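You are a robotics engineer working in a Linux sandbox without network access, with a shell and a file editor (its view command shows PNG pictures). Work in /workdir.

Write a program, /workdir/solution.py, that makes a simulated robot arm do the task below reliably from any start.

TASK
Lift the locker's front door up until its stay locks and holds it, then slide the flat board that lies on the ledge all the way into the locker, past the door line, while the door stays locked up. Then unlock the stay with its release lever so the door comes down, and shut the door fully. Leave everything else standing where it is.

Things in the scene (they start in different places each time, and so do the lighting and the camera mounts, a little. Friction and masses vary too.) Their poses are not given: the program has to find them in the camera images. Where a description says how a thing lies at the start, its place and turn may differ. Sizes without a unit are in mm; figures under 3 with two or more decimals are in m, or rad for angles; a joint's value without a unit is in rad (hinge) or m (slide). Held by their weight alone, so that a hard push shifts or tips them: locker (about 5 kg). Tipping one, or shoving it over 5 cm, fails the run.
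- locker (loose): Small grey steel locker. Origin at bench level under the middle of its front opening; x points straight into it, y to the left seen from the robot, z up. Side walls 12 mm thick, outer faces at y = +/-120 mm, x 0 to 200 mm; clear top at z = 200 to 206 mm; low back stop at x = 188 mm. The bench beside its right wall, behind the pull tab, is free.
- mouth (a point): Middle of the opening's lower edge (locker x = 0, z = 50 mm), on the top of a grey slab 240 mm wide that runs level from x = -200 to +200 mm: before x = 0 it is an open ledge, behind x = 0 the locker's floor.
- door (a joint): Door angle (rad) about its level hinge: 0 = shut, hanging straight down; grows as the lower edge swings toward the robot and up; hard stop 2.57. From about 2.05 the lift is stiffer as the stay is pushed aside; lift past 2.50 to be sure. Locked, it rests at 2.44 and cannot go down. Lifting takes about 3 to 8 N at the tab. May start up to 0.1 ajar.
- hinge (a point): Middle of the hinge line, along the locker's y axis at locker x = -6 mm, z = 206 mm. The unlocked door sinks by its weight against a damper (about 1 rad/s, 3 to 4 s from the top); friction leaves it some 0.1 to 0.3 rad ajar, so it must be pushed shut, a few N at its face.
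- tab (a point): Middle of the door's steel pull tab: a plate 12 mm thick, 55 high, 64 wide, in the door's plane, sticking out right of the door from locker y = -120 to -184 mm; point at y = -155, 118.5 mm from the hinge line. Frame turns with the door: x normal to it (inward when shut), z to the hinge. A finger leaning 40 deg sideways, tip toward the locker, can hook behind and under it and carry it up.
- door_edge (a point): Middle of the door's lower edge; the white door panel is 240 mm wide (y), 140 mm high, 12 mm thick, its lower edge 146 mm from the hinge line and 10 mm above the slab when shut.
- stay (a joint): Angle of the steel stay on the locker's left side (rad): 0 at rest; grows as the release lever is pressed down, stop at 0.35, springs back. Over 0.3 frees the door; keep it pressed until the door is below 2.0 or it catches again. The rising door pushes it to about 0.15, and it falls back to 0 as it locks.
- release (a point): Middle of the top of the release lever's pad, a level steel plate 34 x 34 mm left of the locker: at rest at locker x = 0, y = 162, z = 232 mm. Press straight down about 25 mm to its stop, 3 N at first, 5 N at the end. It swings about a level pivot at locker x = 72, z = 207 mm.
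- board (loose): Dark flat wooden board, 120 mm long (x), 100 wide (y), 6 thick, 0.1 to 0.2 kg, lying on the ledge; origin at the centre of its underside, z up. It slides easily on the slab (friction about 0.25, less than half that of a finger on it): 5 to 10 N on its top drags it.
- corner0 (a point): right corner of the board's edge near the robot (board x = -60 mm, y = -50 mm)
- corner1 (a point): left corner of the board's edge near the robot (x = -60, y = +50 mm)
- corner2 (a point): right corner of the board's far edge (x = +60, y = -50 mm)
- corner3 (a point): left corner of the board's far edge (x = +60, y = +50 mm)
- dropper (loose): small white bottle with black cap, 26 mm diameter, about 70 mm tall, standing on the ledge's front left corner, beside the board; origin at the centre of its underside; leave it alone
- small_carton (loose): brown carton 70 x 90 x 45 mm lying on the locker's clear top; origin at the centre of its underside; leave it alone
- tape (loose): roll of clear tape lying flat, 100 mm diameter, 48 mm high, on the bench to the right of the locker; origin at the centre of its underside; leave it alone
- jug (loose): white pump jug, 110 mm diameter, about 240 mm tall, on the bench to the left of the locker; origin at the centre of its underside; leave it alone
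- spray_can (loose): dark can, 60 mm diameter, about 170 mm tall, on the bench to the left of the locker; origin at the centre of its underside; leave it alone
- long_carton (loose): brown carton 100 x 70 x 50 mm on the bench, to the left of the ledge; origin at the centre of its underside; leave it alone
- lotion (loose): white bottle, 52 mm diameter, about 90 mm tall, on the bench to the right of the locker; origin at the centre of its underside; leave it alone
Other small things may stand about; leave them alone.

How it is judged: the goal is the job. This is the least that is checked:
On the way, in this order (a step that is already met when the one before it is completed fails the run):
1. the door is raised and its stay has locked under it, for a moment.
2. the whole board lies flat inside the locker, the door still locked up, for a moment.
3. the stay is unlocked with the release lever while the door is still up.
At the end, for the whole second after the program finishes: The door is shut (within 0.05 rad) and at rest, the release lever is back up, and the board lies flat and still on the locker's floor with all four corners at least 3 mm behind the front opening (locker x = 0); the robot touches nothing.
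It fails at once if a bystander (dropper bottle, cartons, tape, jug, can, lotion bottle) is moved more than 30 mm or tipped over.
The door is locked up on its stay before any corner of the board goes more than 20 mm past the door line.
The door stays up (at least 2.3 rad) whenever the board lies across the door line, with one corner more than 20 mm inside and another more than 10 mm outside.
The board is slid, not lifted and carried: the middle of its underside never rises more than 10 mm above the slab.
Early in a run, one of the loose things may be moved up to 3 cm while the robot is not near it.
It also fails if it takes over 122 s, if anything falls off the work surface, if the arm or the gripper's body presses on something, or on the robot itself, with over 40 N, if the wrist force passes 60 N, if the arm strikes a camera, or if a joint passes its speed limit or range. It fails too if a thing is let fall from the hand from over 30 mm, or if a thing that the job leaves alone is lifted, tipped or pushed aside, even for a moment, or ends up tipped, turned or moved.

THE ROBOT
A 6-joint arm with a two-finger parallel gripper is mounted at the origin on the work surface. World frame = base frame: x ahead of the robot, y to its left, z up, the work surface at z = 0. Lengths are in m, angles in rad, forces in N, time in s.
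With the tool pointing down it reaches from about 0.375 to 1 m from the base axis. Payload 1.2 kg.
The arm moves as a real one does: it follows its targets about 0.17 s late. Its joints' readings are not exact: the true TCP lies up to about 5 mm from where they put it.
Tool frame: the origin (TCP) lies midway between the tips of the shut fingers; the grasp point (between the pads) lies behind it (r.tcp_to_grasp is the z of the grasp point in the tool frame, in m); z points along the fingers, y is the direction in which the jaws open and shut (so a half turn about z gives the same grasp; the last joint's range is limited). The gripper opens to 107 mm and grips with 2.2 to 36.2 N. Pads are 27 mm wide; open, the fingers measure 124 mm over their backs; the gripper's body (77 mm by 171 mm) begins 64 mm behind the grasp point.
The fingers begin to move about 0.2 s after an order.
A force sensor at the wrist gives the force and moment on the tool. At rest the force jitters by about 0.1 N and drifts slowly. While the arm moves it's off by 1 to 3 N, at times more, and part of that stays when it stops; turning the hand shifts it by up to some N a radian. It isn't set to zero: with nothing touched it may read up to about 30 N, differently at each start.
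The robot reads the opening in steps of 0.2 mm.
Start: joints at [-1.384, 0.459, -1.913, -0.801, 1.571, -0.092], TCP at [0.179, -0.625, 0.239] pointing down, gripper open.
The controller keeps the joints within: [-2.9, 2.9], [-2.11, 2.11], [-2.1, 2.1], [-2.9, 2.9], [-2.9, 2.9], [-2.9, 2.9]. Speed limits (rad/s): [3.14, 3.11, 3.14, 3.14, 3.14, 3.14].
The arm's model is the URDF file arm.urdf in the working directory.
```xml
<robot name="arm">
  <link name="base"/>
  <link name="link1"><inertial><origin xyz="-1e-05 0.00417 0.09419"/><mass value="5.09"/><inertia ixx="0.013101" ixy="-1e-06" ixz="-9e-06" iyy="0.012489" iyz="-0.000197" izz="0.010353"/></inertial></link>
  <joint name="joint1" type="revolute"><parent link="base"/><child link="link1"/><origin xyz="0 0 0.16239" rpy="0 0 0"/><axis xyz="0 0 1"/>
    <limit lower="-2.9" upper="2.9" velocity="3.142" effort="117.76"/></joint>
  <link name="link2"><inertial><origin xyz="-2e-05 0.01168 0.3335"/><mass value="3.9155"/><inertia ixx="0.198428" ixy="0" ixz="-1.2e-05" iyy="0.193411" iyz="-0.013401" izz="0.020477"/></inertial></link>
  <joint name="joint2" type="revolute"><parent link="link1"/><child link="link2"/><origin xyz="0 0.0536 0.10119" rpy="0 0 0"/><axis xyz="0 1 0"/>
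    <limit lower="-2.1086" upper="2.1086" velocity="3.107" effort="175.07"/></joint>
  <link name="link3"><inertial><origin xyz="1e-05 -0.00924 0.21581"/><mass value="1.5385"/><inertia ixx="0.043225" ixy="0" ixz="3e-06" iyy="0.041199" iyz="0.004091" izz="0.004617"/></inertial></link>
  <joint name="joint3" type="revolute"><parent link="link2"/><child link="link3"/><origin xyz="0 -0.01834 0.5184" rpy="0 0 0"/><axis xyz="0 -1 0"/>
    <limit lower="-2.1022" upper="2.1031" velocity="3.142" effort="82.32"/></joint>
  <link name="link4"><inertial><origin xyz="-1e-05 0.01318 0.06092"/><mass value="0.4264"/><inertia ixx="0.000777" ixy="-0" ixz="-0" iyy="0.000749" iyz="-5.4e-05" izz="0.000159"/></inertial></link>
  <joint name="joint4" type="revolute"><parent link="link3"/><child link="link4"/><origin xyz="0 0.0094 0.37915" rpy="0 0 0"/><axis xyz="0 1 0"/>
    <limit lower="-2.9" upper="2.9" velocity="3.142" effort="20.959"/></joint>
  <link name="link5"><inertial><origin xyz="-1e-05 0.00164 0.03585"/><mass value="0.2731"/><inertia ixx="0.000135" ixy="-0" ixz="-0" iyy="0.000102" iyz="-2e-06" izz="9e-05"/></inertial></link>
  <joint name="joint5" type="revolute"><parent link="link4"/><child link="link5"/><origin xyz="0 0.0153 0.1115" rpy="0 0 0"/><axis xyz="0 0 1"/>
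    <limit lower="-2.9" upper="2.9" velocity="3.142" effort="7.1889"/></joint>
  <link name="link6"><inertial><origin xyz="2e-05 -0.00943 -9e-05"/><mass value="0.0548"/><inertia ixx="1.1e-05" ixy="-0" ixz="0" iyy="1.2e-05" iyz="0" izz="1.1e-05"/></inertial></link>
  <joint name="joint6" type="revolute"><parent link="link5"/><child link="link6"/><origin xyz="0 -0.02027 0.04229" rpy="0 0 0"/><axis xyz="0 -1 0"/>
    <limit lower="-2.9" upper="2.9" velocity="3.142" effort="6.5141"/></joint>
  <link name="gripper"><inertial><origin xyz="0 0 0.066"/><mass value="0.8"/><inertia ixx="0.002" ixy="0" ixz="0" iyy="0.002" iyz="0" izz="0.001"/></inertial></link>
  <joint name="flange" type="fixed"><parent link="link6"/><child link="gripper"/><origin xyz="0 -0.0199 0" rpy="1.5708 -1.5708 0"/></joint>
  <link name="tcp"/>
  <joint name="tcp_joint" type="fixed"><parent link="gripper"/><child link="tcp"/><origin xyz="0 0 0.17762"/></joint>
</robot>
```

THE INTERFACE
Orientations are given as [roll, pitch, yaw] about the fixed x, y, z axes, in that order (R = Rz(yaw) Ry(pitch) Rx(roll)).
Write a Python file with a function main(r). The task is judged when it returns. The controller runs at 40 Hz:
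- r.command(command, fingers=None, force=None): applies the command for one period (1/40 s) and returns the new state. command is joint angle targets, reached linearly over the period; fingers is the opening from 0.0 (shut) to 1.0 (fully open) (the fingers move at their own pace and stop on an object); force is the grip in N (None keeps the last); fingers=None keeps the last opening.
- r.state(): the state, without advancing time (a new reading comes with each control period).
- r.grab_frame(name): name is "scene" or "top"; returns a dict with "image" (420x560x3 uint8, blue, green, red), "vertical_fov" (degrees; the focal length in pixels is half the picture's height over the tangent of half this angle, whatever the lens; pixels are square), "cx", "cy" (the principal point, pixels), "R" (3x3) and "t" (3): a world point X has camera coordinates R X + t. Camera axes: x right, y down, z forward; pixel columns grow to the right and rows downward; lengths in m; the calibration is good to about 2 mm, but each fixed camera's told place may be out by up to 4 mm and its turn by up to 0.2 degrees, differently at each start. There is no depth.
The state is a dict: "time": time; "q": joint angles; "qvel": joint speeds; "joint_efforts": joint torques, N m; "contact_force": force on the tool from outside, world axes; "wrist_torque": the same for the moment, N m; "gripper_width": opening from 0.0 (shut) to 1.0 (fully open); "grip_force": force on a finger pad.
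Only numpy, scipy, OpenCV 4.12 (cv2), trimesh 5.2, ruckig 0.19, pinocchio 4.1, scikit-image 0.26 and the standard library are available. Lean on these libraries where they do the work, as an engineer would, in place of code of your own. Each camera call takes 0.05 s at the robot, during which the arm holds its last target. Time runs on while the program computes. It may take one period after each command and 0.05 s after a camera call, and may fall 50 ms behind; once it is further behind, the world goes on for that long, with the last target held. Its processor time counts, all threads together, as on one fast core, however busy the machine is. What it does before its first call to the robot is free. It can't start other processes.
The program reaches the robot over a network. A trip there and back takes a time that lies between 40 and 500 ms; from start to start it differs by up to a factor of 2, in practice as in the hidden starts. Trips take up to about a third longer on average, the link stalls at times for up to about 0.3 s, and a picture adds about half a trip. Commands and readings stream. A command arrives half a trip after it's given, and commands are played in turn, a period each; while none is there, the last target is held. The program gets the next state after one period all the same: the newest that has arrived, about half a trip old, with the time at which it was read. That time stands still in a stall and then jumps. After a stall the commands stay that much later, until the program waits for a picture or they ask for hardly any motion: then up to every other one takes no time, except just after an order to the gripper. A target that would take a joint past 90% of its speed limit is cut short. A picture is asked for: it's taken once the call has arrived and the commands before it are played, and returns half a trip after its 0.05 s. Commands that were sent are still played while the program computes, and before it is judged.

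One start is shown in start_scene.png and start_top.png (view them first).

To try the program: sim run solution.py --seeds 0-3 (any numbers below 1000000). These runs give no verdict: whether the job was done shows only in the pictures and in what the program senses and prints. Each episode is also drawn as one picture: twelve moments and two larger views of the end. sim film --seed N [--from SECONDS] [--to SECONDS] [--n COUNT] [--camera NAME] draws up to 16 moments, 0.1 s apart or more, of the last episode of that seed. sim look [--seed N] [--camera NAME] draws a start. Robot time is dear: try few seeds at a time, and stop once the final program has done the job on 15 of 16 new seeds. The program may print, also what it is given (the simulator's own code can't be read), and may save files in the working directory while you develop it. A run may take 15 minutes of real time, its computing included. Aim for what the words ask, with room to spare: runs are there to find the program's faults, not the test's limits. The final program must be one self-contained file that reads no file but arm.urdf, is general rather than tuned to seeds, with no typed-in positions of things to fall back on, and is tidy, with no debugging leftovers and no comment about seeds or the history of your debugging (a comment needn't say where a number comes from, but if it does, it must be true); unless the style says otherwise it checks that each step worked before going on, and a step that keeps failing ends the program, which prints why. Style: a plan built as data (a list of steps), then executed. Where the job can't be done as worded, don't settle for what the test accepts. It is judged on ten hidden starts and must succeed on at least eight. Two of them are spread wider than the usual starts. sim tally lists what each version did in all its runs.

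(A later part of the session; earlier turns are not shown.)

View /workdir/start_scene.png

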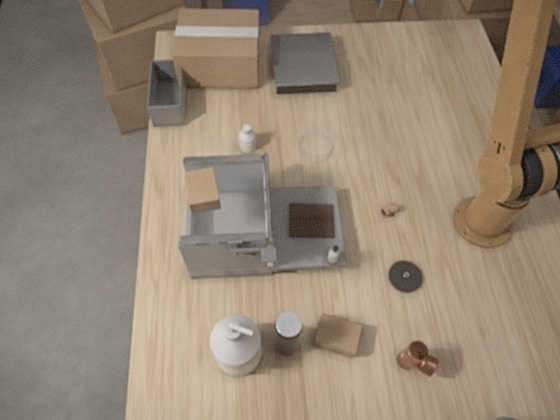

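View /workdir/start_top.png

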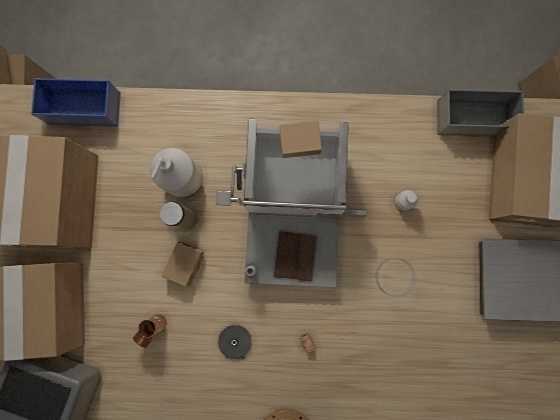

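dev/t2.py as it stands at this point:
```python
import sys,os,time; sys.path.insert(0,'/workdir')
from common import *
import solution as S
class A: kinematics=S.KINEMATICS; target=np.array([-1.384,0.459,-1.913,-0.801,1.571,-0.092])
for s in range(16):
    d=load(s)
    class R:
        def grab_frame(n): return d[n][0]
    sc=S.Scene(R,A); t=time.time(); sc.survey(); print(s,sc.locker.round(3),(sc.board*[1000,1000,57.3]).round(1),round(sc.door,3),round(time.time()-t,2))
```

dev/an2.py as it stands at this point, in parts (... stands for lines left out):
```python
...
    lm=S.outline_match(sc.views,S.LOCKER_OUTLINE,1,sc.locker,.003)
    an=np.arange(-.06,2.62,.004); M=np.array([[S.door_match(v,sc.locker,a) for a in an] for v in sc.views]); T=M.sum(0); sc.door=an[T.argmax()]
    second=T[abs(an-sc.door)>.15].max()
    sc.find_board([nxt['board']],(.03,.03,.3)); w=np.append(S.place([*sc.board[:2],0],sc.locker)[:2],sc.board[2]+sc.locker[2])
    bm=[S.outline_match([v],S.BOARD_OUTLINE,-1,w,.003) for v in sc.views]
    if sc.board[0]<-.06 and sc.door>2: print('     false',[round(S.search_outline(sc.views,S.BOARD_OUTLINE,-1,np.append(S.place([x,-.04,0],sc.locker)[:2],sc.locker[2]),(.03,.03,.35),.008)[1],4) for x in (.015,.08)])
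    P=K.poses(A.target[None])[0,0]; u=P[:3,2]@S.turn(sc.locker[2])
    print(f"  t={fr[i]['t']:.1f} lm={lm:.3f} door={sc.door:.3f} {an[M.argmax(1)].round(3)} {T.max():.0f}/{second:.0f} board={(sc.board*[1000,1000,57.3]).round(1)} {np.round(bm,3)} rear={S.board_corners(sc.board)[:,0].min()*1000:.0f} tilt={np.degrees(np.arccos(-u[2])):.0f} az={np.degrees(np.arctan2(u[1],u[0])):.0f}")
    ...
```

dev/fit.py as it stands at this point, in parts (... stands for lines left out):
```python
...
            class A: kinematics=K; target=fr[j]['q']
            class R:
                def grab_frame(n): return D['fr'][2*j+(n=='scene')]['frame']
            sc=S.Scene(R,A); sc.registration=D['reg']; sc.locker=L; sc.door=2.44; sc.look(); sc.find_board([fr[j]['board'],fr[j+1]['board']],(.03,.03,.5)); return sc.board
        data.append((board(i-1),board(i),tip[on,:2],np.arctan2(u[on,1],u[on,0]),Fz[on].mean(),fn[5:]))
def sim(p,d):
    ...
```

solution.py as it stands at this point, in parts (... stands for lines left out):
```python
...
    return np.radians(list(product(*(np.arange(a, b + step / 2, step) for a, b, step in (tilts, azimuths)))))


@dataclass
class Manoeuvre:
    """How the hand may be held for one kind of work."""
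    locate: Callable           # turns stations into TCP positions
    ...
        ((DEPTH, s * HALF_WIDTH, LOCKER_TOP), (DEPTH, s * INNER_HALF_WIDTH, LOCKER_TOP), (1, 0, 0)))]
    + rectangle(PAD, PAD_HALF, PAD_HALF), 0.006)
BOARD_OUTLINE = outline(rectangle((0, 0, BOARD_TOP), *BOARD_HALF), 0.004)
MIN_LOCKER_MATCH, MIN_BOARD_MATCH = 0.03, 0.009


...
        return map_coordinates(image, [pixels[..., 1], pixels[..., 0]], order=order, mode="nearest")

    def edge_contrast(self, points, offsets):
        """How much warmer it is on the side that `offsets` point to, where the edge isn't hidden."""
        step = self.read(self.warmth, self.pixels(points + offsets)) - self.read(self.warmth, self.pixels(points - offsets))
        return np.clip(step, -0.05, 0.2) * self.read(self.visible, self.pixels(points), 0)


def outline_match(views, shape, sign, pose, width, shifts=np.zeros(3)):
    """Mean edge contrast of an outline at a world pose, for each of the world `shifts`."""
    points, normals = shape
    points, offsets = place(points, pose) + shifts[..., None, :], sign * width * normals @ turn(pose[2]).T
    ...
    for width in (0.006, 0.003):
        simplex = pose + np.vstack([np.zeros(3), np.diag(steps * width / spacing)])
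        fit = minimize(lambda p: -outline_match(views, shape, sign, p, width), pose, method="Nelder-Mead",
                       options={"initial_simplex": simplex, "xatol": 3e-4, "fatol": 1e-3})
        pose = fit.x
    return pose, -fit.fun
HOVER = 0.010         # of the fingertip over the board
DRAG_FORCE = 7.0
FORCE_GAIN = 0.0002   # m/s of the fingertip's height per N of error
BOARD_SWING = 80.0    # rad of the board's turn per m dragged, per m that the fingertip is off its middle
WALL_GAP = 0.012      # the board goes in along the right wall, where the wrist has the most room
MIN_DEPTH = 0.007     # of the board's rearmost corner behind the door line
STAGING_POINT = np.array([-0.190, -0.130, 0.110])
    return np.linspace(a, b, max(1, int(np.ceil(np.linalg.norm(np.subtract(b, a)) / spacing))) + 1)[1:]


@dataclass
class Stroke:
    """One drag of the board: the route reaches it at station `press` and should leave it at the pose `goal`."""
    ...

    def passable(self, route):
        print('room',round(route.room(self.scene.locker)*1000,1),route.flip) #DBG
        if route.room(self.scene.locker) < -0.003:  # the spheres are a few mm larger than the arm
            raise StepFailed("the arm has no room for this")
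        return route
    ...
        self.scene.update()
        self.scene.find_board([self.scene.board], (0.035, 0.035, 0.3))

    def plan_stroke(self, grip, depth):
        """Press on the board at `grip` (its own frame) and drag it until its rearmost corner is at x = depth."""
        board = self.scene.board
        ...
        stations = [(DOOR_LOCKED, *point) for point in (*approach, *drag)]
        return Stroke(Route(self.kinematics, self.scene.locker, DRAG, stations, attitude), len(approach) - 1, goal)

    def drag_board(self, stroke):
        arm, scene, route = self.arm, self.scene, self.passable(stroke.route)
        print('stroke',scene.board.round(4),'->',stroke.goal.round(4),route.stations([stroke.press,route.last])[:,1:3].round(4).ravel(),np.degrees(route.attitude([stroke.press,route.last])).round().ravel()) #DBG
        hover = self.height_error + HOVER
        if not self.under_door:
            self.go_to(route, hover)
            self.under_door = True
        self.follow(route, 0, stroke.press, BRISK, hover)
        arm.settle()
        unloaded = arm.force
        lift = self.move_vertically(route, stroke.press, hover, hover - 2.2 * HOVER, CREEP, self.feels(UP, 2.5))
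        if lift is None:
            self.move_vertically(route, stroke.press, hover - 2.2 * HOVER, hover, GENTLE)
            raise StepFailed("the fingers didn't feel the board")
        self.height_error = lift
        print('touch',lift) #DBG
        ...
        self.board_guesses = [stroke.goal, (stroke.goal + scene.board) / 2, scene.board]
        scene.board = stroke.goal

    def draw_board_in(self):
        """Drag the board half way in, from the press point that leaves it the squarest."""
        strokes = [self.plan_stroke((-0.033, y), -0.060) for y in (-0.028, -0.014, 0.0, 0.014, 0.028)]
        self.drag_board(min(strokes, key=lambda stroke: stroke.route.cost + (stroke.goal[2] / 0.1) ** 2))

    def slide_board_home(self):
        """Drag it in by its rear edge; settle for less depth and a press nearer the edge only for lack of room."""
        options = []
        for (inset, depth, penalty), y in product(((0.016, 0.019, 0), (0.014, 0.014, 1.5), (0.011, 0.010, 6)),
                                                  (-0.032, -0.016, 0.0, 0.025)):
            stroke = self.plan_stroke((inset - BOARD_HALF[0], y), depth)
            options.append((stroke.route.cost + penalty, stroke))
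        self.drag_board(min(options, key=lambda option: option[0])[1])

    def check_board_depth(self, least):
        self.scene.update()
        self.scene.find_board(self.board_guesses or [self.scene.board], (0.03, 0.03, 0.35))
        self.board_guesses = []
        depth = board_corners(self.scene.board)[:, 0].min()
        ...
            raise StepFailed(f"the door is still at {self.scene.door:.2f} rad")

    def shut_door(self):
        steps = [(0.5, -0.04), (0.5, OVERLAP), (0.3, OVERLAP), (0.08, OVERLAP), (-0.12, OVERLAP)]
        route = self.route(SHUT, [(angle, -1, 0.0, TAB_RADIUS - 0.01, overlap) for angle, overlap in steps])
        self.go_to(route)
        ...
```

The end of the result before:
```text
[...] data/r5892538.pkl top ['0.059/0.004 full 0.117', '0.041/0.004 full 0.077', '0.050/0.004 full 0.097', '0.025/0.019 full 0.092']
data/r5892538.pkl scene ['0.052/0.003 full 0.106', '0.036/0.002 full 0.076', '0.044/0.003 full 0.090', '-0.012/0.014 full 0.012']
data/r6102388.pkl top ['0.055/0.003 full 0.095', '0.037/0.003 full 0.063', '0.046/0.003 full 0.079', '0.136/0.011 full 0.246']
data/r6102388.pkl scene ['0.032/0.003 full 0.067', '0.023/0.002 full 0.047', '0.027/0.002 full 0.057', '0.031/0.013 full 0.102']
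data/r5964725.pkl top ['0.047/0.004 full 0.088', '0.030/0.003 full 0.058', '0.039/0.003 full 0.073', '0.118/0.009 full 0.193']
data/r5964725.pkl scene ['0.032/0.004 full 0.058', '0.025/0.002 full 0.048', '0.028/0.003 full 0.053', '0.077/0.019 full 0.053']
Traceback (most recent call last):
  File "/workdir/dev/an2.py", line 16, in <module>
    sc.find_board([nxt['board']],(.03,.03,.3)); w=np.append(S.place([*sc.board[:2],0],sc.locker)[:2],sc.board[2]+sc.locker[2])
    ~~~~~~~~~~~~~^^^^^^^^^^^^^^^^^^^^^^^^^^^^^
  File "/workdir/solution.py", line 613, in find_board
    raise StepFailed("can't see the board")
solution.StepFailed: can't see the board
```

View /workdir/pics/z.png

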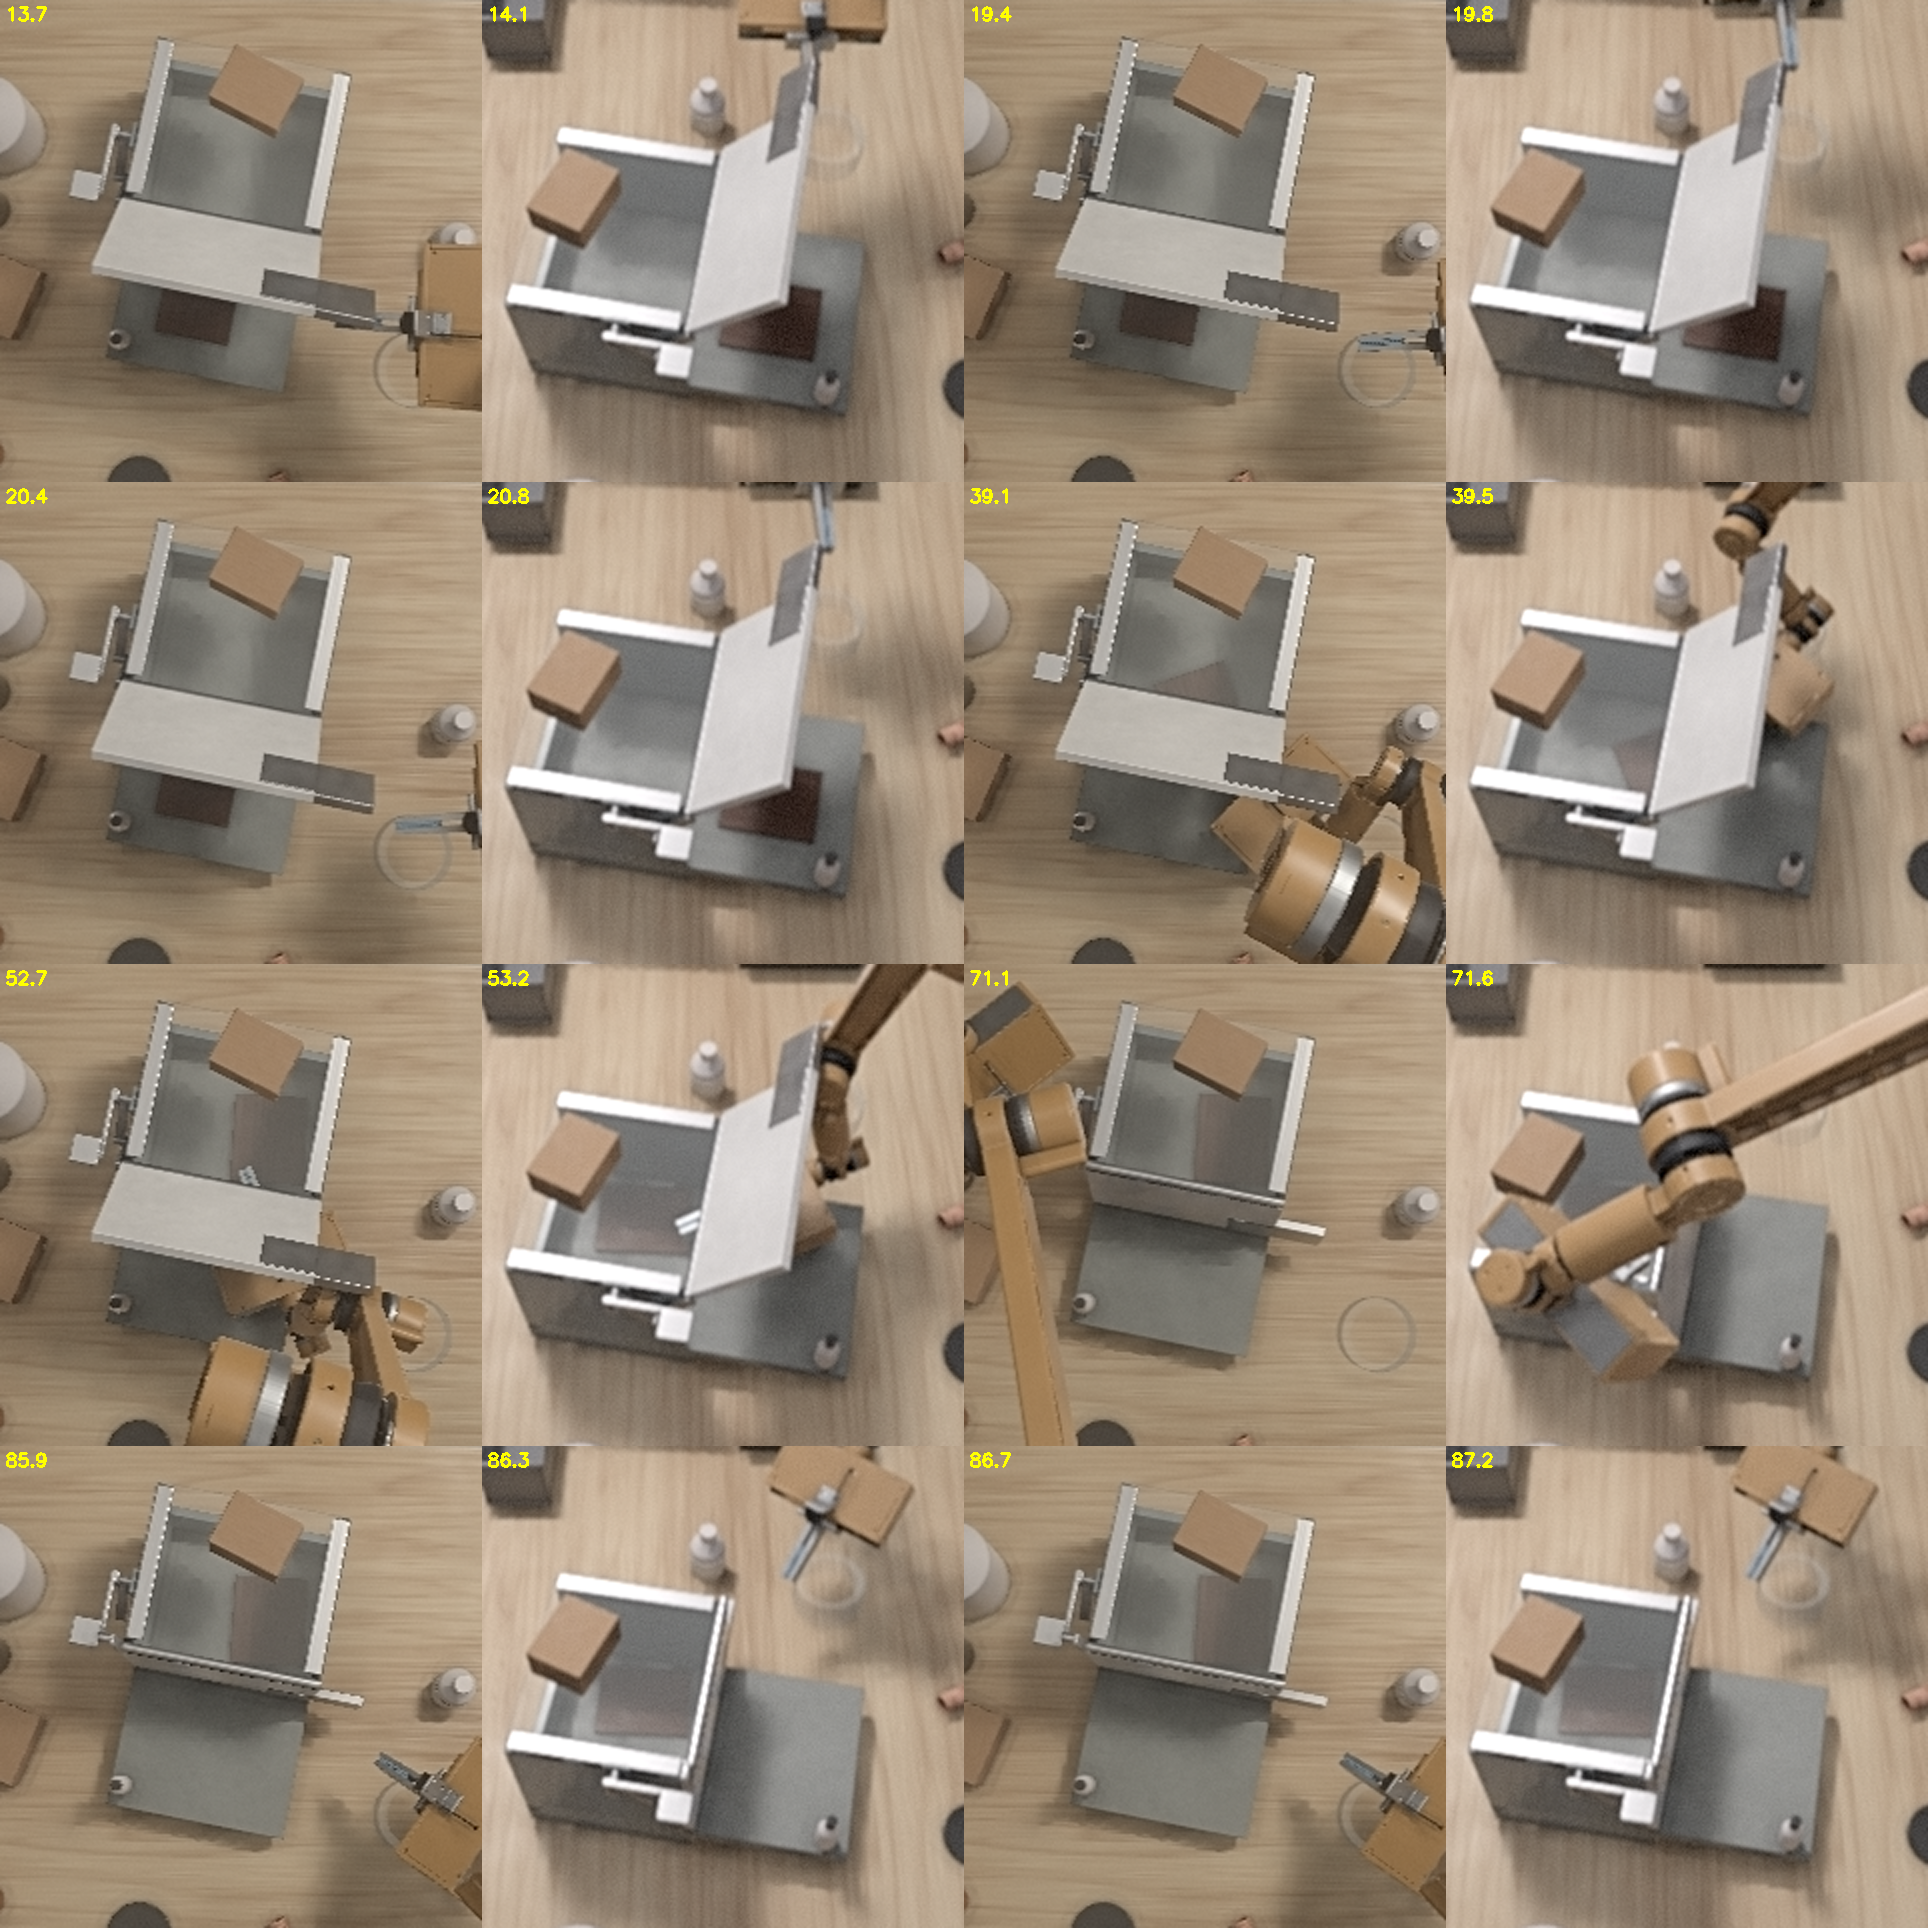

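```bash
cd /workdir; python3 - <<'E'
s=open('solution.py').read()
def rep(a,b):
    global s
    assert a in s,a
    s=s.replace(a,b)
rep('''        """How much warmer it is on the side that `offsets` point to, where the edge isn't hidden."""
        step = self.read(self.warmth, self.pixels(points + offsets)) - self.read(self.warmth, self.pixels(points - offsets))
        return np.clip(step, -0.05, 0.2) * self.read(self.visible, self.pixels(points), 0)
''','''        """How much warmer it is on the side that `offsets` point to, where the edge isn't hidden.

        The scale is compressed so that faint edges, seen through the clear top, still count.
        """
        ahead, behind = (self.read(self.warmth, self.pixels(points + side)) for side in (offsets, -offsets))
        return np.arcsinh(np.clip(ahead - behind, -0.03, 0.25) / 0.025) * self.read(self.visible, self.pixels(points), 0)
''')
rep("MIN_LOCKER_MATCH, MIN_BOARD_MATCH = 0.03, 0.009","MIN_LOCKER_MATCH, MIN_BOARD_MATCH = 0.7, 0.2")
rep('"xatol": 3e-4, "fatol": 1e-3','"xatol": 3e-4, "fatol": 1e-2')
rep('''BOARD_SWING = 80.0    # rad of the board's turn per m dragged, per m that the fingertip is off its middle
''','''BOARD_SWING = 215.0   # the board's turn in rad, per m dragged and per m that the fingertip is off its middle
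BOARD_TWIST = 0.5     # the share of the hand's turn that the board follows
YAW_DOUBT = 0.12      # of the turn predicted from these two
''')
a=s.index("    def plan_stroke(");b=s.index("    def drag_board(")
s=s[:a]+'''    def plan_stroke(self, grip, depth, hand_turn):
        """Press on the board at `grip` (its own frame) and drag it until its rearmost corner is at x = depth."""
        board = self.scene.board
        press = place([*grip, BOARD_TOP], board)
        yaw = board[2]
        for _ in range(4):
            corners = [board_corners((0.0, 0.0, a)) - place([*grip, BOARD_TOP], (0.0, 0.0, a))
                       for a in (yaw, yaw - YAW_DOUBT, yaw + YAW_DOUBT)]
            end = np.array([depth - np.min(corners, axis=(0, 1))[0],
                            WALL_GAP - INNER_HALF_WIDTH - corners[0][:, 1].min(), BOARD_TOP])
            drag = drag_line(press, end)
            yaw = (yaw + yaw_after_drag(board[2], grip, np.vstack([press, drag]), hand_turn)) / 2
        goal = np.append((end - place([*grip, 0.0], (0.0, 0.0, yaw)))[:2], yaw)
        if self.under_door:
            here, attitude = self.fingertip()
            approach = [here, *line(here, press, 0.01)]
        else:
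            attitude = None
            approach = [STAGING_POINT, *line(STAGING_POINT, press + 0.02 * UP, 0.025), press]
        stations = [(DOOR_LOCKED, *point) for point in (*approach, *drag)]
        return Stroke(Route(self.kinematics, self.scene.locker, DRAG, stations, attitude), len(approach) - 1, goal)

    def best_stroke(self, options, yaw_cost):
        """The cheapest of the options (grip, depth, penalty); a trial with the first shows how the hand will turn."""
        grip, depth, _ = options[0]
        trial = self.plan_stroke(grip, depth, 0.0)
        before, after = trial.route.attitude([trial.press, trial.route.last])[:, 1]
        strokes = [(self.plan_stroke(grip, depth, after - before), penalty) for grip, depth, penalty in options]
        return min(strokes, key=lambda pair: pair[0].route.cost + pair[1] + yaw_cost * pair[0].goal[2] ** 2)[0]

'''+s[b:]
a=s.index("    def draw_board_in(");b=s.index("    def check_board_depth(")
s=s[:a]+'''    def draw_board_in(self):
        """Drag the board half way in, from the press point that leaves it the squarest."""
        grips = product((-0.032, -0.018), (0.0, -0.024, -0.012, 0.008, 0.016, 0.024, 0.032))
        self.drag_board(self.best_stroke([(grip, -0.064, 0.0) for grip in grips], yaw_cost=60.0))

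    def slide_board_home(self):
        """Drag it in by its rear edge; settle for less depth and a press nearer the edge only for lack of room."""
        tiers = (0.016, 0.015, 0.0), (0.014, 0.010, 1.5), (0.011, 0.006, 5.0)
        options = [((inset - BOARD_HALF[0], y), depth, penalty)
                   for inset, depth, penalty in tiers for y in (0.0, -0.024, -0.012, 0.012, 0.024)]
        self.drag_board(self.best_stroke(options, yaw_cost=10.0))

'''+s[b:]
rep('''@dataclass
class Stroke:''','''def drag_line(start, end):
    """Points from just after start to end; the sideways part comes first, before the board is between the walls."""
    points = line(start, end, 0.009)
    done = np.linspace(0, 1, len(points) + 1)[1:] * max(1.0, abs(end[0] - start[0]) / 0.06)
    points[:, 1] = end[1] + (start[1] - end[1]) * np.maximum(1 - done, 0.0) ** 2
    return points


def yaw_after_drag(yaw, grip, path, hand_turn):
    """The board swings round the fingertip like a caster, and partly turns with the hand."""
    for dx, dy, _ in np.diff(path, axis=0):
        x, y, _ = turn(yaw) @ [*grip, 0.0]
        yaw += BOARD_SWING * (x * dy - y * dx) + BOARD_TWIST * hand_turn / (len(path) - 1)
    return yaw


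@dataclass
class Stroke:''')
rep("(0.03, 0.03, 0.35))","(0.03, 0.03, 0.5))")
rep('''        lift = self.move_vertically(route, stroke.press, hover, hover - 2.2 * HOVER, CREEP, self.feels(UP, 2.5))
        if lift is None:
            self.move_vertically(route, stroke.press, hover - 2.2 * HOVER, hover, GENTLE)
''','''        lowest = self.height_error - 1.2 * HOVER
        lift = self.move_vertically(route, stroke.press, near, lowest, CREEP, self.feels(UP, 2.5))
        if lift is None:
            self.move_vertically(route, stroke.press, lowest, hover, GENTLE)
''')
rep('''        hover = self.height_error + HOVER
        if not self.under_door:''','''        hover = self.height_error + HOVER
        near = hover - 0.005 * self.under_door
        if not self.under_door:''')
rep('''BRISK, hover)
        arm.settle()''','''BRISK, hover)
        self.move_vertically(route, stroke.press, hover, near, GENTLE)
        arm.settle()''')
rep("route.room(self.scene.locker) < -0.003","route.room(self.scene.locker) < -0.004")
rep("steps = [(0.5, -0.04), (0.5, OVERLAP), (0.3, OVERLAP), (0.08","ajar = max(self.scene.door, 0.0) + 0.2\n        steps = [(ajar, -0.04), (ajar, OVERLAP), (ajar - 0.06, OVERLAP), (0.08")
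open('solution.py','w').write(s)
d=open('dev/an2.py').read()
d=d.replace("sc.find_board([nxt['board']],(.03,.03,.3))","sc.find_board([nxt['board'],fr[i]['board']],(.03,.03,.5))").replace(",4) for x",",2) for x").replace("(.03,.03,.35)","(.03,.03,.5)")
open('dev/an2.py','w').write(d)
E
python3 dev/an2.py 5892538 6102388 5964725 | sed 's/np.float64//g'; python3 dev/t2.py;  OMP_NUM_THREADS=1 python3 dev/dry.py 44
```

View /workdir/pics/z.png

```text
5892538
  t=4.1 lm=2.177 door=0.060 [0.06  0.064] 141/49 board=[-114.2  -38.5   -9.2] [2.609 2.601] rear=-181 tilt=70 az=95
     false [(0.02), (0.05)]
  t=13.4 lm=1.801 door=2.292 [2.288 2.3  ] 335/122 board=[-113.4  -37.9   -8.1] [1.252 0.723] rear=-180 tilt=70 az=93
     false [(0.04), (0.17)]
  t=17.4 lm=1.904 door=2.480 [2.484 2.476] 319/74 board=[-115.2  -38.5   -7.8] [1.606 1.009] rear=-181 tilt=70 az=90
     false [(0.03), (0.06)]
  t=21.8 lm=1.890 door=2.440 [2.444 2.436] 345/102 board=[-115.   -39.6   -9.9] [1.55  0.935] rear=-183 tilt=70 az=95
  t=39.9 lm=1.669 door=2.436 [2.436 2.448] 190/94 board=[ 13.2 -41.2 -10.8] [0.624 0.711] rear=-55 tilt=74 az=49
  t=51.3 lm=1.731 door=2.440 [2.436 2.448] 193/89 board=[ 74.4 -44.9  -2.4] [1.052 1.032] rear=12 tilt=78 az=23
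  t=65.8 lm=1.479 door=0.200 [0.212 0.196] 139/53 board=[ 74.6 -44.7  -2.7] [1.071 1.256] rear=12 tilt=30 az=-90
  t=69.3 lm=1.589 door=0.176 [0.176 0.176] 155/43 board=[ 74.6 -44.6  -2.5] [1.074 1.088] rear=12 tilt=30 az=-90
  t=83.0 lm=2.158 door=0.004 [-0.004  0.012] 140/12 board=[ 74.6 -44.6  -2.6] [1.078 1.248] rear=12 tilt=55 az=55
6102388
  t=3.8 lm=2.068 door=0.016 [0.016 0.016] 124/32 board=[-96.9  22.5  19. ] [2.755 2.39 ] rear=-170 tilt=70 az=95
     false [(0.05), (0.21)]
  t=13.6 lm=1.863 door=2.480 [2.48  2.488] 306/61 board=[-97.1  22.5  19.7] [1.412 1.673] rear=-170 tilt=70 az=98
     false [(0.06), (0.1)]
  t=19.2 lm=1.842 door=2.440 [2.436 2.448] 325/66 board=[-96.   22.1  18.7] [1.306 1.606] rear=-169 tilt=70 az=105
     false [(0.04), (0.11)]
  t=20.3 lm=1.839 door=2.440 [2.436 2.444] 323/70 board=[-97.2  22.7  19.7] [1.312 1.629] rear=-171 tilt=70 az=105
  t=42.5 lm=1.510 door=2.444 [2.44  2.456] 195/53 board=[  9.4 -17.7  26.6] [0.638 0.393] rear=-67 tilt=78 az=44
  t=56.5 lm=1.442 door=2.444 [2.44  2.464] 170/57 board=[ 90.5 -47.6   0.6] [1.024 0.737] rear=30 tilt=80 az=8
  t=75.6 lm=1.630 door=0.160 [0.16 0.16] 104/16 board=[ 89.8 -49.4  -1.1] [0.934 0.051] rear=29 tilt=30 az=-130
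  t=89.5 lm=2.062 door=0.008 [0.008 0.004] 135/6 board=[ 89.1 -48.3   0.3] [0.951 0.573] rear=29 tilt=55 az=70
  t=90.5 lm=2.061 door=0.008 [0.008 0.004] 135/6 board=[ 89.1 -48.    0.3] [0.931 0.577] rear=29 tilt=55 az=70
5964725
  t=3.7 lm=2.177 door=0.004 [0.004 0.   ] 225/108 board=[-91.7  13.2  -0.3] [2.419 2.485] rear=-152 tilt=70 az=95
     false [(0.1), (0.17)]
  t=13.7 lm=1.859 door=2.472 [2.476 2.464] 254/22 board=[-91.   13.   -0.1] [0.998 1.609] rear=-151 tilt=70 az=98
     false [(0.11), (0.2)]
  t=19.4 lm=1.825 door=2.432 [2.436 2.428] 286/57 board=[-91.9  12.7  -0.1] [0.968 1.608] rear=-152 tilt=70 az=105
     false [(0.1), (0.2)]
  t=20.4 lm=1.830 door=2.436 [2.44  2.428] 274/46 board=[-91.8  12.5  -0.1] [0.966 1.608] rear=-152 tilt=70 az=105
  t=39.1 lm=1.656 door=2.432 [2.432 2.424] 206/79 board=[  0.6 -22.8  32.1] [0.396 0.33 ] rear=-77 tilt=74 az=56
  t=52.7 lm=1.642 door=2.428 [2.424 2.432] 173/65 board=[ 82.1 -45.7   9.3] [0.668 0.589] rear=15 tilt=80 az=32
  t=71.1 lm=1.601 door=0.164 [0.164 0.168] 143/37 board=[ 84.6 -46.7   9.3] [0.713 0.019] rear=17 tilt=30 az=-130
  t=85.9 lm=2.144 door=-0.004 [-0.004 -0.004] 234/69 board=[ 85.2 -46.1   9. ] [0.738 0.696] rear=18 tilt=55 az=65
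  t=86.7 lm=2.143 door=-0.004 [-0.004 -0.004] 227/60 board=[ 84.7 -45.3   8.1] [0.701 0.705] rear=18 tilt=55 az=65
0 [ 0.635  0.062 -0.193] [-96.9  22.6  19.1] 0.016 0.81
1 [0.633 0.072 0.188] [-119.2   -7.9   -9. ] 0.076 0.86
2 [ 0.625 -0.001 -0.153] [-126.4   -0.2   -3.4] 0.072 0.79
3 [0.621 0.064 0.034] [-114.3  -38.4   -9. ] 0.064 0.8
4 [ 0.652  0.044 -0.174] [-115.4  -57.     2.2] 0.092 0.77
5 [ 0.626  0.148 -0.079] [-116.8  -11.    -3.3] 0.06 0.76
6 [ 0.599 -0.067 -0.05 ] [-108.3   12.8   14.2] 0.028 0.8
7 [ 0.604 -0.064 -0.113] [-102.     0.2   17.8] 0.0 0.86
8 [0.611 0.12  0.11 ] [-99.4 -34.6  -8.1] -0.004 0.83
9 [0.62  0.015 0.123] [-129.2   13.6    2.2] 0.056 0.81
10 [ 0.621 -0.125 -0.145] [-120.4   -2.8    3.8] 0.1 0.87
11 [ 0.614  0.039 -0.19 ] [-105.9  -19.5    1.8] 0.0 0.86
12 [ 0.639  0.044 -0.137] [-104.3  -14.9    0.4] 0.068 0.81
13 [ 0.634  0.027 -0.091] [-119.   -13.8   -3.3] 0.06 0.73
14 [0.595 0.021 0.142] [-112.2  -15.   -12.2] 0.096 0.79
15 [ 0.602  0.039 -0.187] [-91.4  12.6  -0.2] 0.0 0.79
[ 0.639  0.063 -0.187] [-0.1   0.02  0.31] T=88 cpu=8.2 v=1.8 a=14 zmax=0.53 24/1 22/1 10/-1[76 36][-15. -21.] 14/-1[78 12][ 38. -57.] 16/-1 23/1 24/-1 [' 21 mm']
[ 0.603  0.039 -0.184] [-0.09  0.01  0.  ] T=83 cpu=7.1 v=1.8 a=15 zmax=0.49 23/1 22/1 20/-1[76 52][-13. -43.] 7/-1[80 32][ 36. -57.] 7/-1 23/1 26/-1 [' 17 mm']
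[ 0.59  0.15 -0.2 ] [-0.11  0.   -0.2 ] T=82 cpu=6.8 v=1.8 a=24 zmax=0.52 11/-1 28/-1 18/-1[68 60][-16. -54.] -3/-1[74 52][ 41. -68.] -3/-1 23/1 26/-1 [' 11 mm']
[ 0.59  0.07 -0.2 ] [-0.11  0.    0.2 ] T=83 cpu=6.9 v=1.8 a=15 zmax=0.51 20/1 19/1 15/-1[80 56][-15. -36.] -0/-1[80 40][ 34. -57.] -0/-1 23/1 26/-1 [' 12 mm']
[ 0.631 -0.087 -0.248] [-0.13  0.01  0.29] T=86 cpu=8.2 v=1.8 a=15 zmax=0.52 24/1 25/1 20/-1[74 36][-33. -12.] 18/-1[78  8][ 47. -56.] 18/-1 23/1 25/-1 [' 21 mm']
[0.629 0.087 0.024] [-0.09  0.01 -0.35] T=84 cpu=7.5 v=1.8 a=15 zmax=0.52 24/1 25/1 26/-1[70 48][-11. -55.] 18/-1[78  8][ 46. -56.] 18/-1 23/1 25/-1 [' 22 mm']
[ 0.649 -0.177  0.124] [-0.12  0.02  0.03] T=83 cpu=7.8 v=1.8 a=18 zmax=0.58 24/1 25/1 23/-1[62 32][-28. -22.] 19/-1[76  0][ 42. -57.] 19/-1 23/1 26/1 [' 22 mm']
[ 0.604 -0.029 -0.255] [-0.13  0.    0.1 ] T=84 cpu=7.6 v=1.8 a=16 zmax=0.52 24/1 22/1 18/-1[76 52][-15. -37.] 8/-1[80 28][ 39. -69.] 8/-1 23/1 25/-1 [' 17 mm']
[ 0.629 -0.044  0.268] [-0.09  0.    0.11] T=80 cpu=6.9 v=1.8 a=17 zmax=0.56 24/1 25/1 30/-1[68 32][-16. -29.] 18/-1[78  0][ 46. -56.] 18/-1 23/1 26/1 [' 21 mm']
[ 0.635 -0.042 -0.197] [-0.1  -0.01 -0.13] T=83 cpu=7.7 v=1.8 a=15 zmax=0.52 24/1 25/1 25/-1[72 52][-26. -39.] 18/-1[78  4][ 45. -69.] 18/-1 23/1 25/-1 [' 21 mm']
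[0.619 0.148 0.234] [-0.12 -0.01 -0.12] T=81 cpu=8.0 v=1.8 a=19 zmax=0.53 24/1 25/1 25/-1[72 44][-13. -41.] 18/-1[78  0][ 50. -68.] 18/-1 23/1 26/1 [' 20 mm']
[ 0.628 -0.062 -0.059] [-0.09 -0.04  0.09] T=80 cpu=7.0 v=1.8 a=15 zmax=0.53 24/1 25/1 30/-1[70 44][-28. -37.] 18/-1[78  0][ 51. -68.] 18/-1 23/1 26/1 [' 21 mm']
[0.587 0.126 0.155] [-0.12  0.02 -0.31] T=86 cpu=7.1 v=1.8 a=15 zmax=0.50 24/1 25/1 26/-1[72 48][-26. -37.] 13/-1[78 16][ 39. -47.] 11/-1 23/1 25/-1 [' 18 mm']
[ 0.607 -0.133 -0.027] [-0.1  -0.04 -0.31] T=80 cpu=7.2 v=1.8 a=16 zmax=0.54 24/1 25/1 43/-1[56 36][-32. -64.] 18/-1[78  0][ 47. -56.] 18/-1 23/1 26/1 [' 21 mm']
[ 0.612 -0.115 -0.221] [-0.11 -0.03  0.12] T=81 cpu=7.7 v=1.8 a=15 zmax=0.51 24/1 25/1 27/-1[72 48][-29. -36.] 18/-1[78 12][ 39. -58.] 18/-1 23/1 25/-1 [' 23 mm']
[ 0.596  0.168 -0.073] [-0.13 -0.    0.3 ] T=83 cpu=6.7 v=1.8 a=16 zmax=0.53 21/1 20/1 13/-1[80 60][-27. -26.] 6/-1[80 36][ 33. -57.] 6/-1 23/1 26/-1 [' 13 mm']
[ 0.615  0.173 -0.   ] [-0.11 -0.    0.35] T=86 cpu=7.2 v=1.8 a=14 zmax=0.53 24/1 22/1 12/-1[76 44][-31. -20.] 10/-1[78 12][ 41. -57.] 13/-1 23/1 24/-1 [' 22 mm']
[ 0.656 -0.015  0.139] [-0.11 -0.01  0.2 ] T=80 cpu=8.2 v=1.8 a=16 zmax=0.46 24/1 25/1 28/-1[70 12][-16. -29.] 18/-1[78  4][ 41. -36.] 18/-1 23/1 26/1 [' 18 mm']
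[0.613 0.089 0.114] [-0.09 -0.05  0.16] T=82 cpu=6.9 v=1.8 a=15 zmax=0.51 24/1 25/1 26/-1[70 48][-29. -37.] 18/-1[78 12][ 42. -37.] 18/-1 23/1 25/-1 [' 15 mm']
[ 0.654  0.178 -0.262] [-0.1   0.03  0.32] T=82 cpu=8.1 v=1.8 a=17 zmax=0.66 15/-1 26/-1 18/-1[76 12][-17. -18.] 10/-1[80  8][ 30. -34.] 10/-1 23/1 26/-1 [' 15 mm']
[0.592 0.18  0.211] [-0.1  -0.02 -0.19] T=83 cpu=7.8 v=1.8 a=15 zmax=0.50 24/1 25/1 26/-1[70 44][ -9. -53.] 17/-1[78 12][ 44. -57.] 18/-1 23/1 25/-1 [' 22 mm']
[ 0.644  0.161 -0.126] [-0.11 -0.02  0.3 ] T=83 cpu=7.7 v=1.8 a=16 zmax=0.52 23/1 21/1 16/-1[78 60][-30. -37.] 15/-1[80 12][ 40. -45.] 15/-1 23/1 26/-1 [' 17 mm']
[0.583 0.088 0.062] [-0.13  0.   -0.34] T=85 cpu=7.4 v=1.8 a=15 zmax=0.49 24/1 25/1 24/-1[70 44][-14. -47.] 12/-1[80 28][ 29. -61.] 13/-1 23/1 25/-1 [' 13 mm']
[0.641 0.005 0.232] [-0.13  0.02 -0.3 ] T=82 cpu=8.2 v=1.8 a=17 zmax=0.56 24/1 25/1 36/-1[62 36][-29. -45.] 19/-1[76  0][ 40. -40.] 19/-1 23/1 26/1 [' 18 mm']
[ 0.608 -0.026  0.252] [-0.11 -0.04 -0.18] T=80 cpu=7.6 v=1.8 a=16 zmax=0.54 24/1 25/1 35/-1[60 32][-16. -55.] 21/-1[76  4][ 37. -55.] 21/-1 23/1 26/1 [' 20 mm']
[ 0.651 -0.104 -0.203] [-0.12 -0.01  0.04] T=81 cpu=8.1 v=1.8 a=16 zmax=0.54 24/1 25/1 29/-1[68 48][-27. -44.] 20/-1[76  0][ 37. -56.] 20/-1 23/1 26/1 [' 20 mm']
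[ 0.645  0.023 -0.114] [-0.11  0.01  0.09] T=84 cpu=8.2 v=1.8 a=15 zmax=0.52 24/1 25/1 23/-1[74 36][-32. -20.] 18/-1[78  4][ 45. -56.] 18/-1 23/1 25/-1 [' 22 mm']
[ 0.657 -0.05   0.028] [-0.11  0.02 -0.25] T=81 cpu=8.4 v=1.8 a=16 zmax=0.45 24/1 25/1 24/-1[74 44][-12. -38.] 18/-1[78  0][ 51. -68.] 18/-1 23/1 26/1 [' 19 mm']
[ 0.613  0.156 -0.247] [-0.1  -0.02  0.23] T=81 cpu=7.1 v=1.8 a=17 zmax=0.49 13/-1 27/-1 12/-1[80 64][-26. -35.] -0/-1[80 40][ 31. -43.] -2/-1 23/1 26/-1 [' 14 mm']
[ 0.581 -0.051 -0.228] [-0.1  -0.04  0.14] T=83 cpu=6.8 v=1.8 a=14 zmax=0.52 24/1 24/1 23/-1[74 52][-27. -35.] 10/-1[80 32][ 29. -70.] 10/-1 23/1 25/-1 [' 11 mm']
[ 0.656 -0.142  0.197] [-0.13 -0.03 -0.05] T=81 cpu=7.7 v=1.8 a=18 zmax=0.50 24/1 25/1 37/-1[62 28][-15. -45.] 16/-1[78  8][ 44. -57.] 18/-1 23/1 26/1 [' 22 mm']
[0.619 0.181 0.149] [-0.12 -0.04  0.25] T=83 cpu=7.9 v=1.8 a=15 zmax=0.52 24/1 25/1 27/-1[72 20][-13. -34.] 18/-1[78 12][ 37. -45.] 18/-1 23/1 25/-1 [' 20 mm']
[ 0.651  0.004 -0.084] [-0.09 -0.03 -0.22] T=82 cpu=7.9 v=1.8 a=15 zmax=0.54 24/1 25/1 28/-1[68 44][ -9. -67.] 18/-1[78  8][ 47. -56.] 18/-1 23/1 25/-1 [' 22 mm']
[0.65  0.119 0.091] [-0.09  0.02  0.17] T=84 cpu=8.3 v=1.8 a=15 zmax=0.54 24/1 25/1 29/-1[70  8][-13. -28.] 18/-1[78  0][ 45. -56.] 18/-1 23/1 25/-1 [' 21 mm']
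[ 0.649 -0.096 -0.194] [-0.1   0.   -0.23] T=81 cpu=8.3 v=1.8 a=16 zmax=0.54 24/1 25/1 29/-1[68 48][-27. -44.] 18/-1[78  8][ 48. -56.] 18/-1 23/1 26/1 [' 22 mm']
[0.612 0.156 0.033] [-0.11 -0.04  0.02] T=84 cpu=7.8 v=1.8 a=14 zmax=0.53 24/1 24/1 24/-1[74 56][-29. -43.] 15/-1[78 12][ 39. -47.] 13/-1 23/1 25/-1 [' 15 mm']
[ 0.622 -0.156  0.26 ] [-0.11 -0.06  0.19] T=80 cpu=7.2 v=1.8 a=19 zmax=0.56 24/1 25/1 34/-1[60 24][-14. -37.] 20/-1[76  8][ 38. -49.] 20/-1 23/1 26/1 [' 18 mm']
[ 0.658  0.034 -0.097] [-0.12  0.   -0.21] T=84 cpu=8.6 v=1.8 a=15 zmax=0.54 24/1 25/1 29/-1[70 52][-30. -46.] 19/-1[76  4][ 37. -54.] 19/-1 23/1 25/-1 [' 18 mm']
[0.626 0.039 0.25 ] [-0.13 -0.02  0.17] T=81 cpu=7.8 v=1.8 a=16 zmax=0.55 24/1 25/1 28/-1[68 40][-30. -28.] 18/-1[78  0][ 46. -56.] 18/-1 23/1 26/1 [' 22 mm']
[ 0.594 -0.043 -0.236] [-0.1  -0.05 -0.07] T=83 cpu=7.3 v=1.8 a=13 zmax=0.52 24/1 24/1 28/-1[68 48][-15. -58.] 12/-1[80 28][ 31. -57.] 10/-1 23/1 25/-1 [' 16 mm']
[ 0.65  -0.011  0.223] [-0.1   0.02 -0.26] T=81 cpu=8.3 v=1.8 a=17 zmax=0.56 24/1 25/1 28/-1[70 36][-11. -36.] 18/-1[78  4][ 44. -33.] 18/-1 23/1 26/1 [' 16 mm']
[ 0.586 -0.163  0.199] [-0.1  -0.02 -0.24] T=81 cpu=7.0 v=1.8 a=15 zmax=0.49 24/1 25/1 38/-1[60 24][-10. -55.] 21/-1[76  4][ 39. -45.] 21/-1 21/-1 26/1 [' 21 mm']
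[ 0.634 -0.069  0.114] [-0.11 -0.01  0.2 ] T=80 cpu=7.6 v=1.8 a=17 zmax=0.55 24/1 25/1 26/-1[70 36][-15. -29.] 20/-1[76  0][ 39. -58.] 20/-1 23/1 26/1 [' 22 mm']
[ 0.587  0.03  -0.163] [-0.1  -0.02  0.34] T=83 cpu=6.9 v=1.8 a=14 zmax=0.51 24/1 22/1 14/-1[80 52][-29. -22.] 8/-1[80 36][ 28. -57.] 8/-1 23/1 25/-1 [' 13 mm']
```

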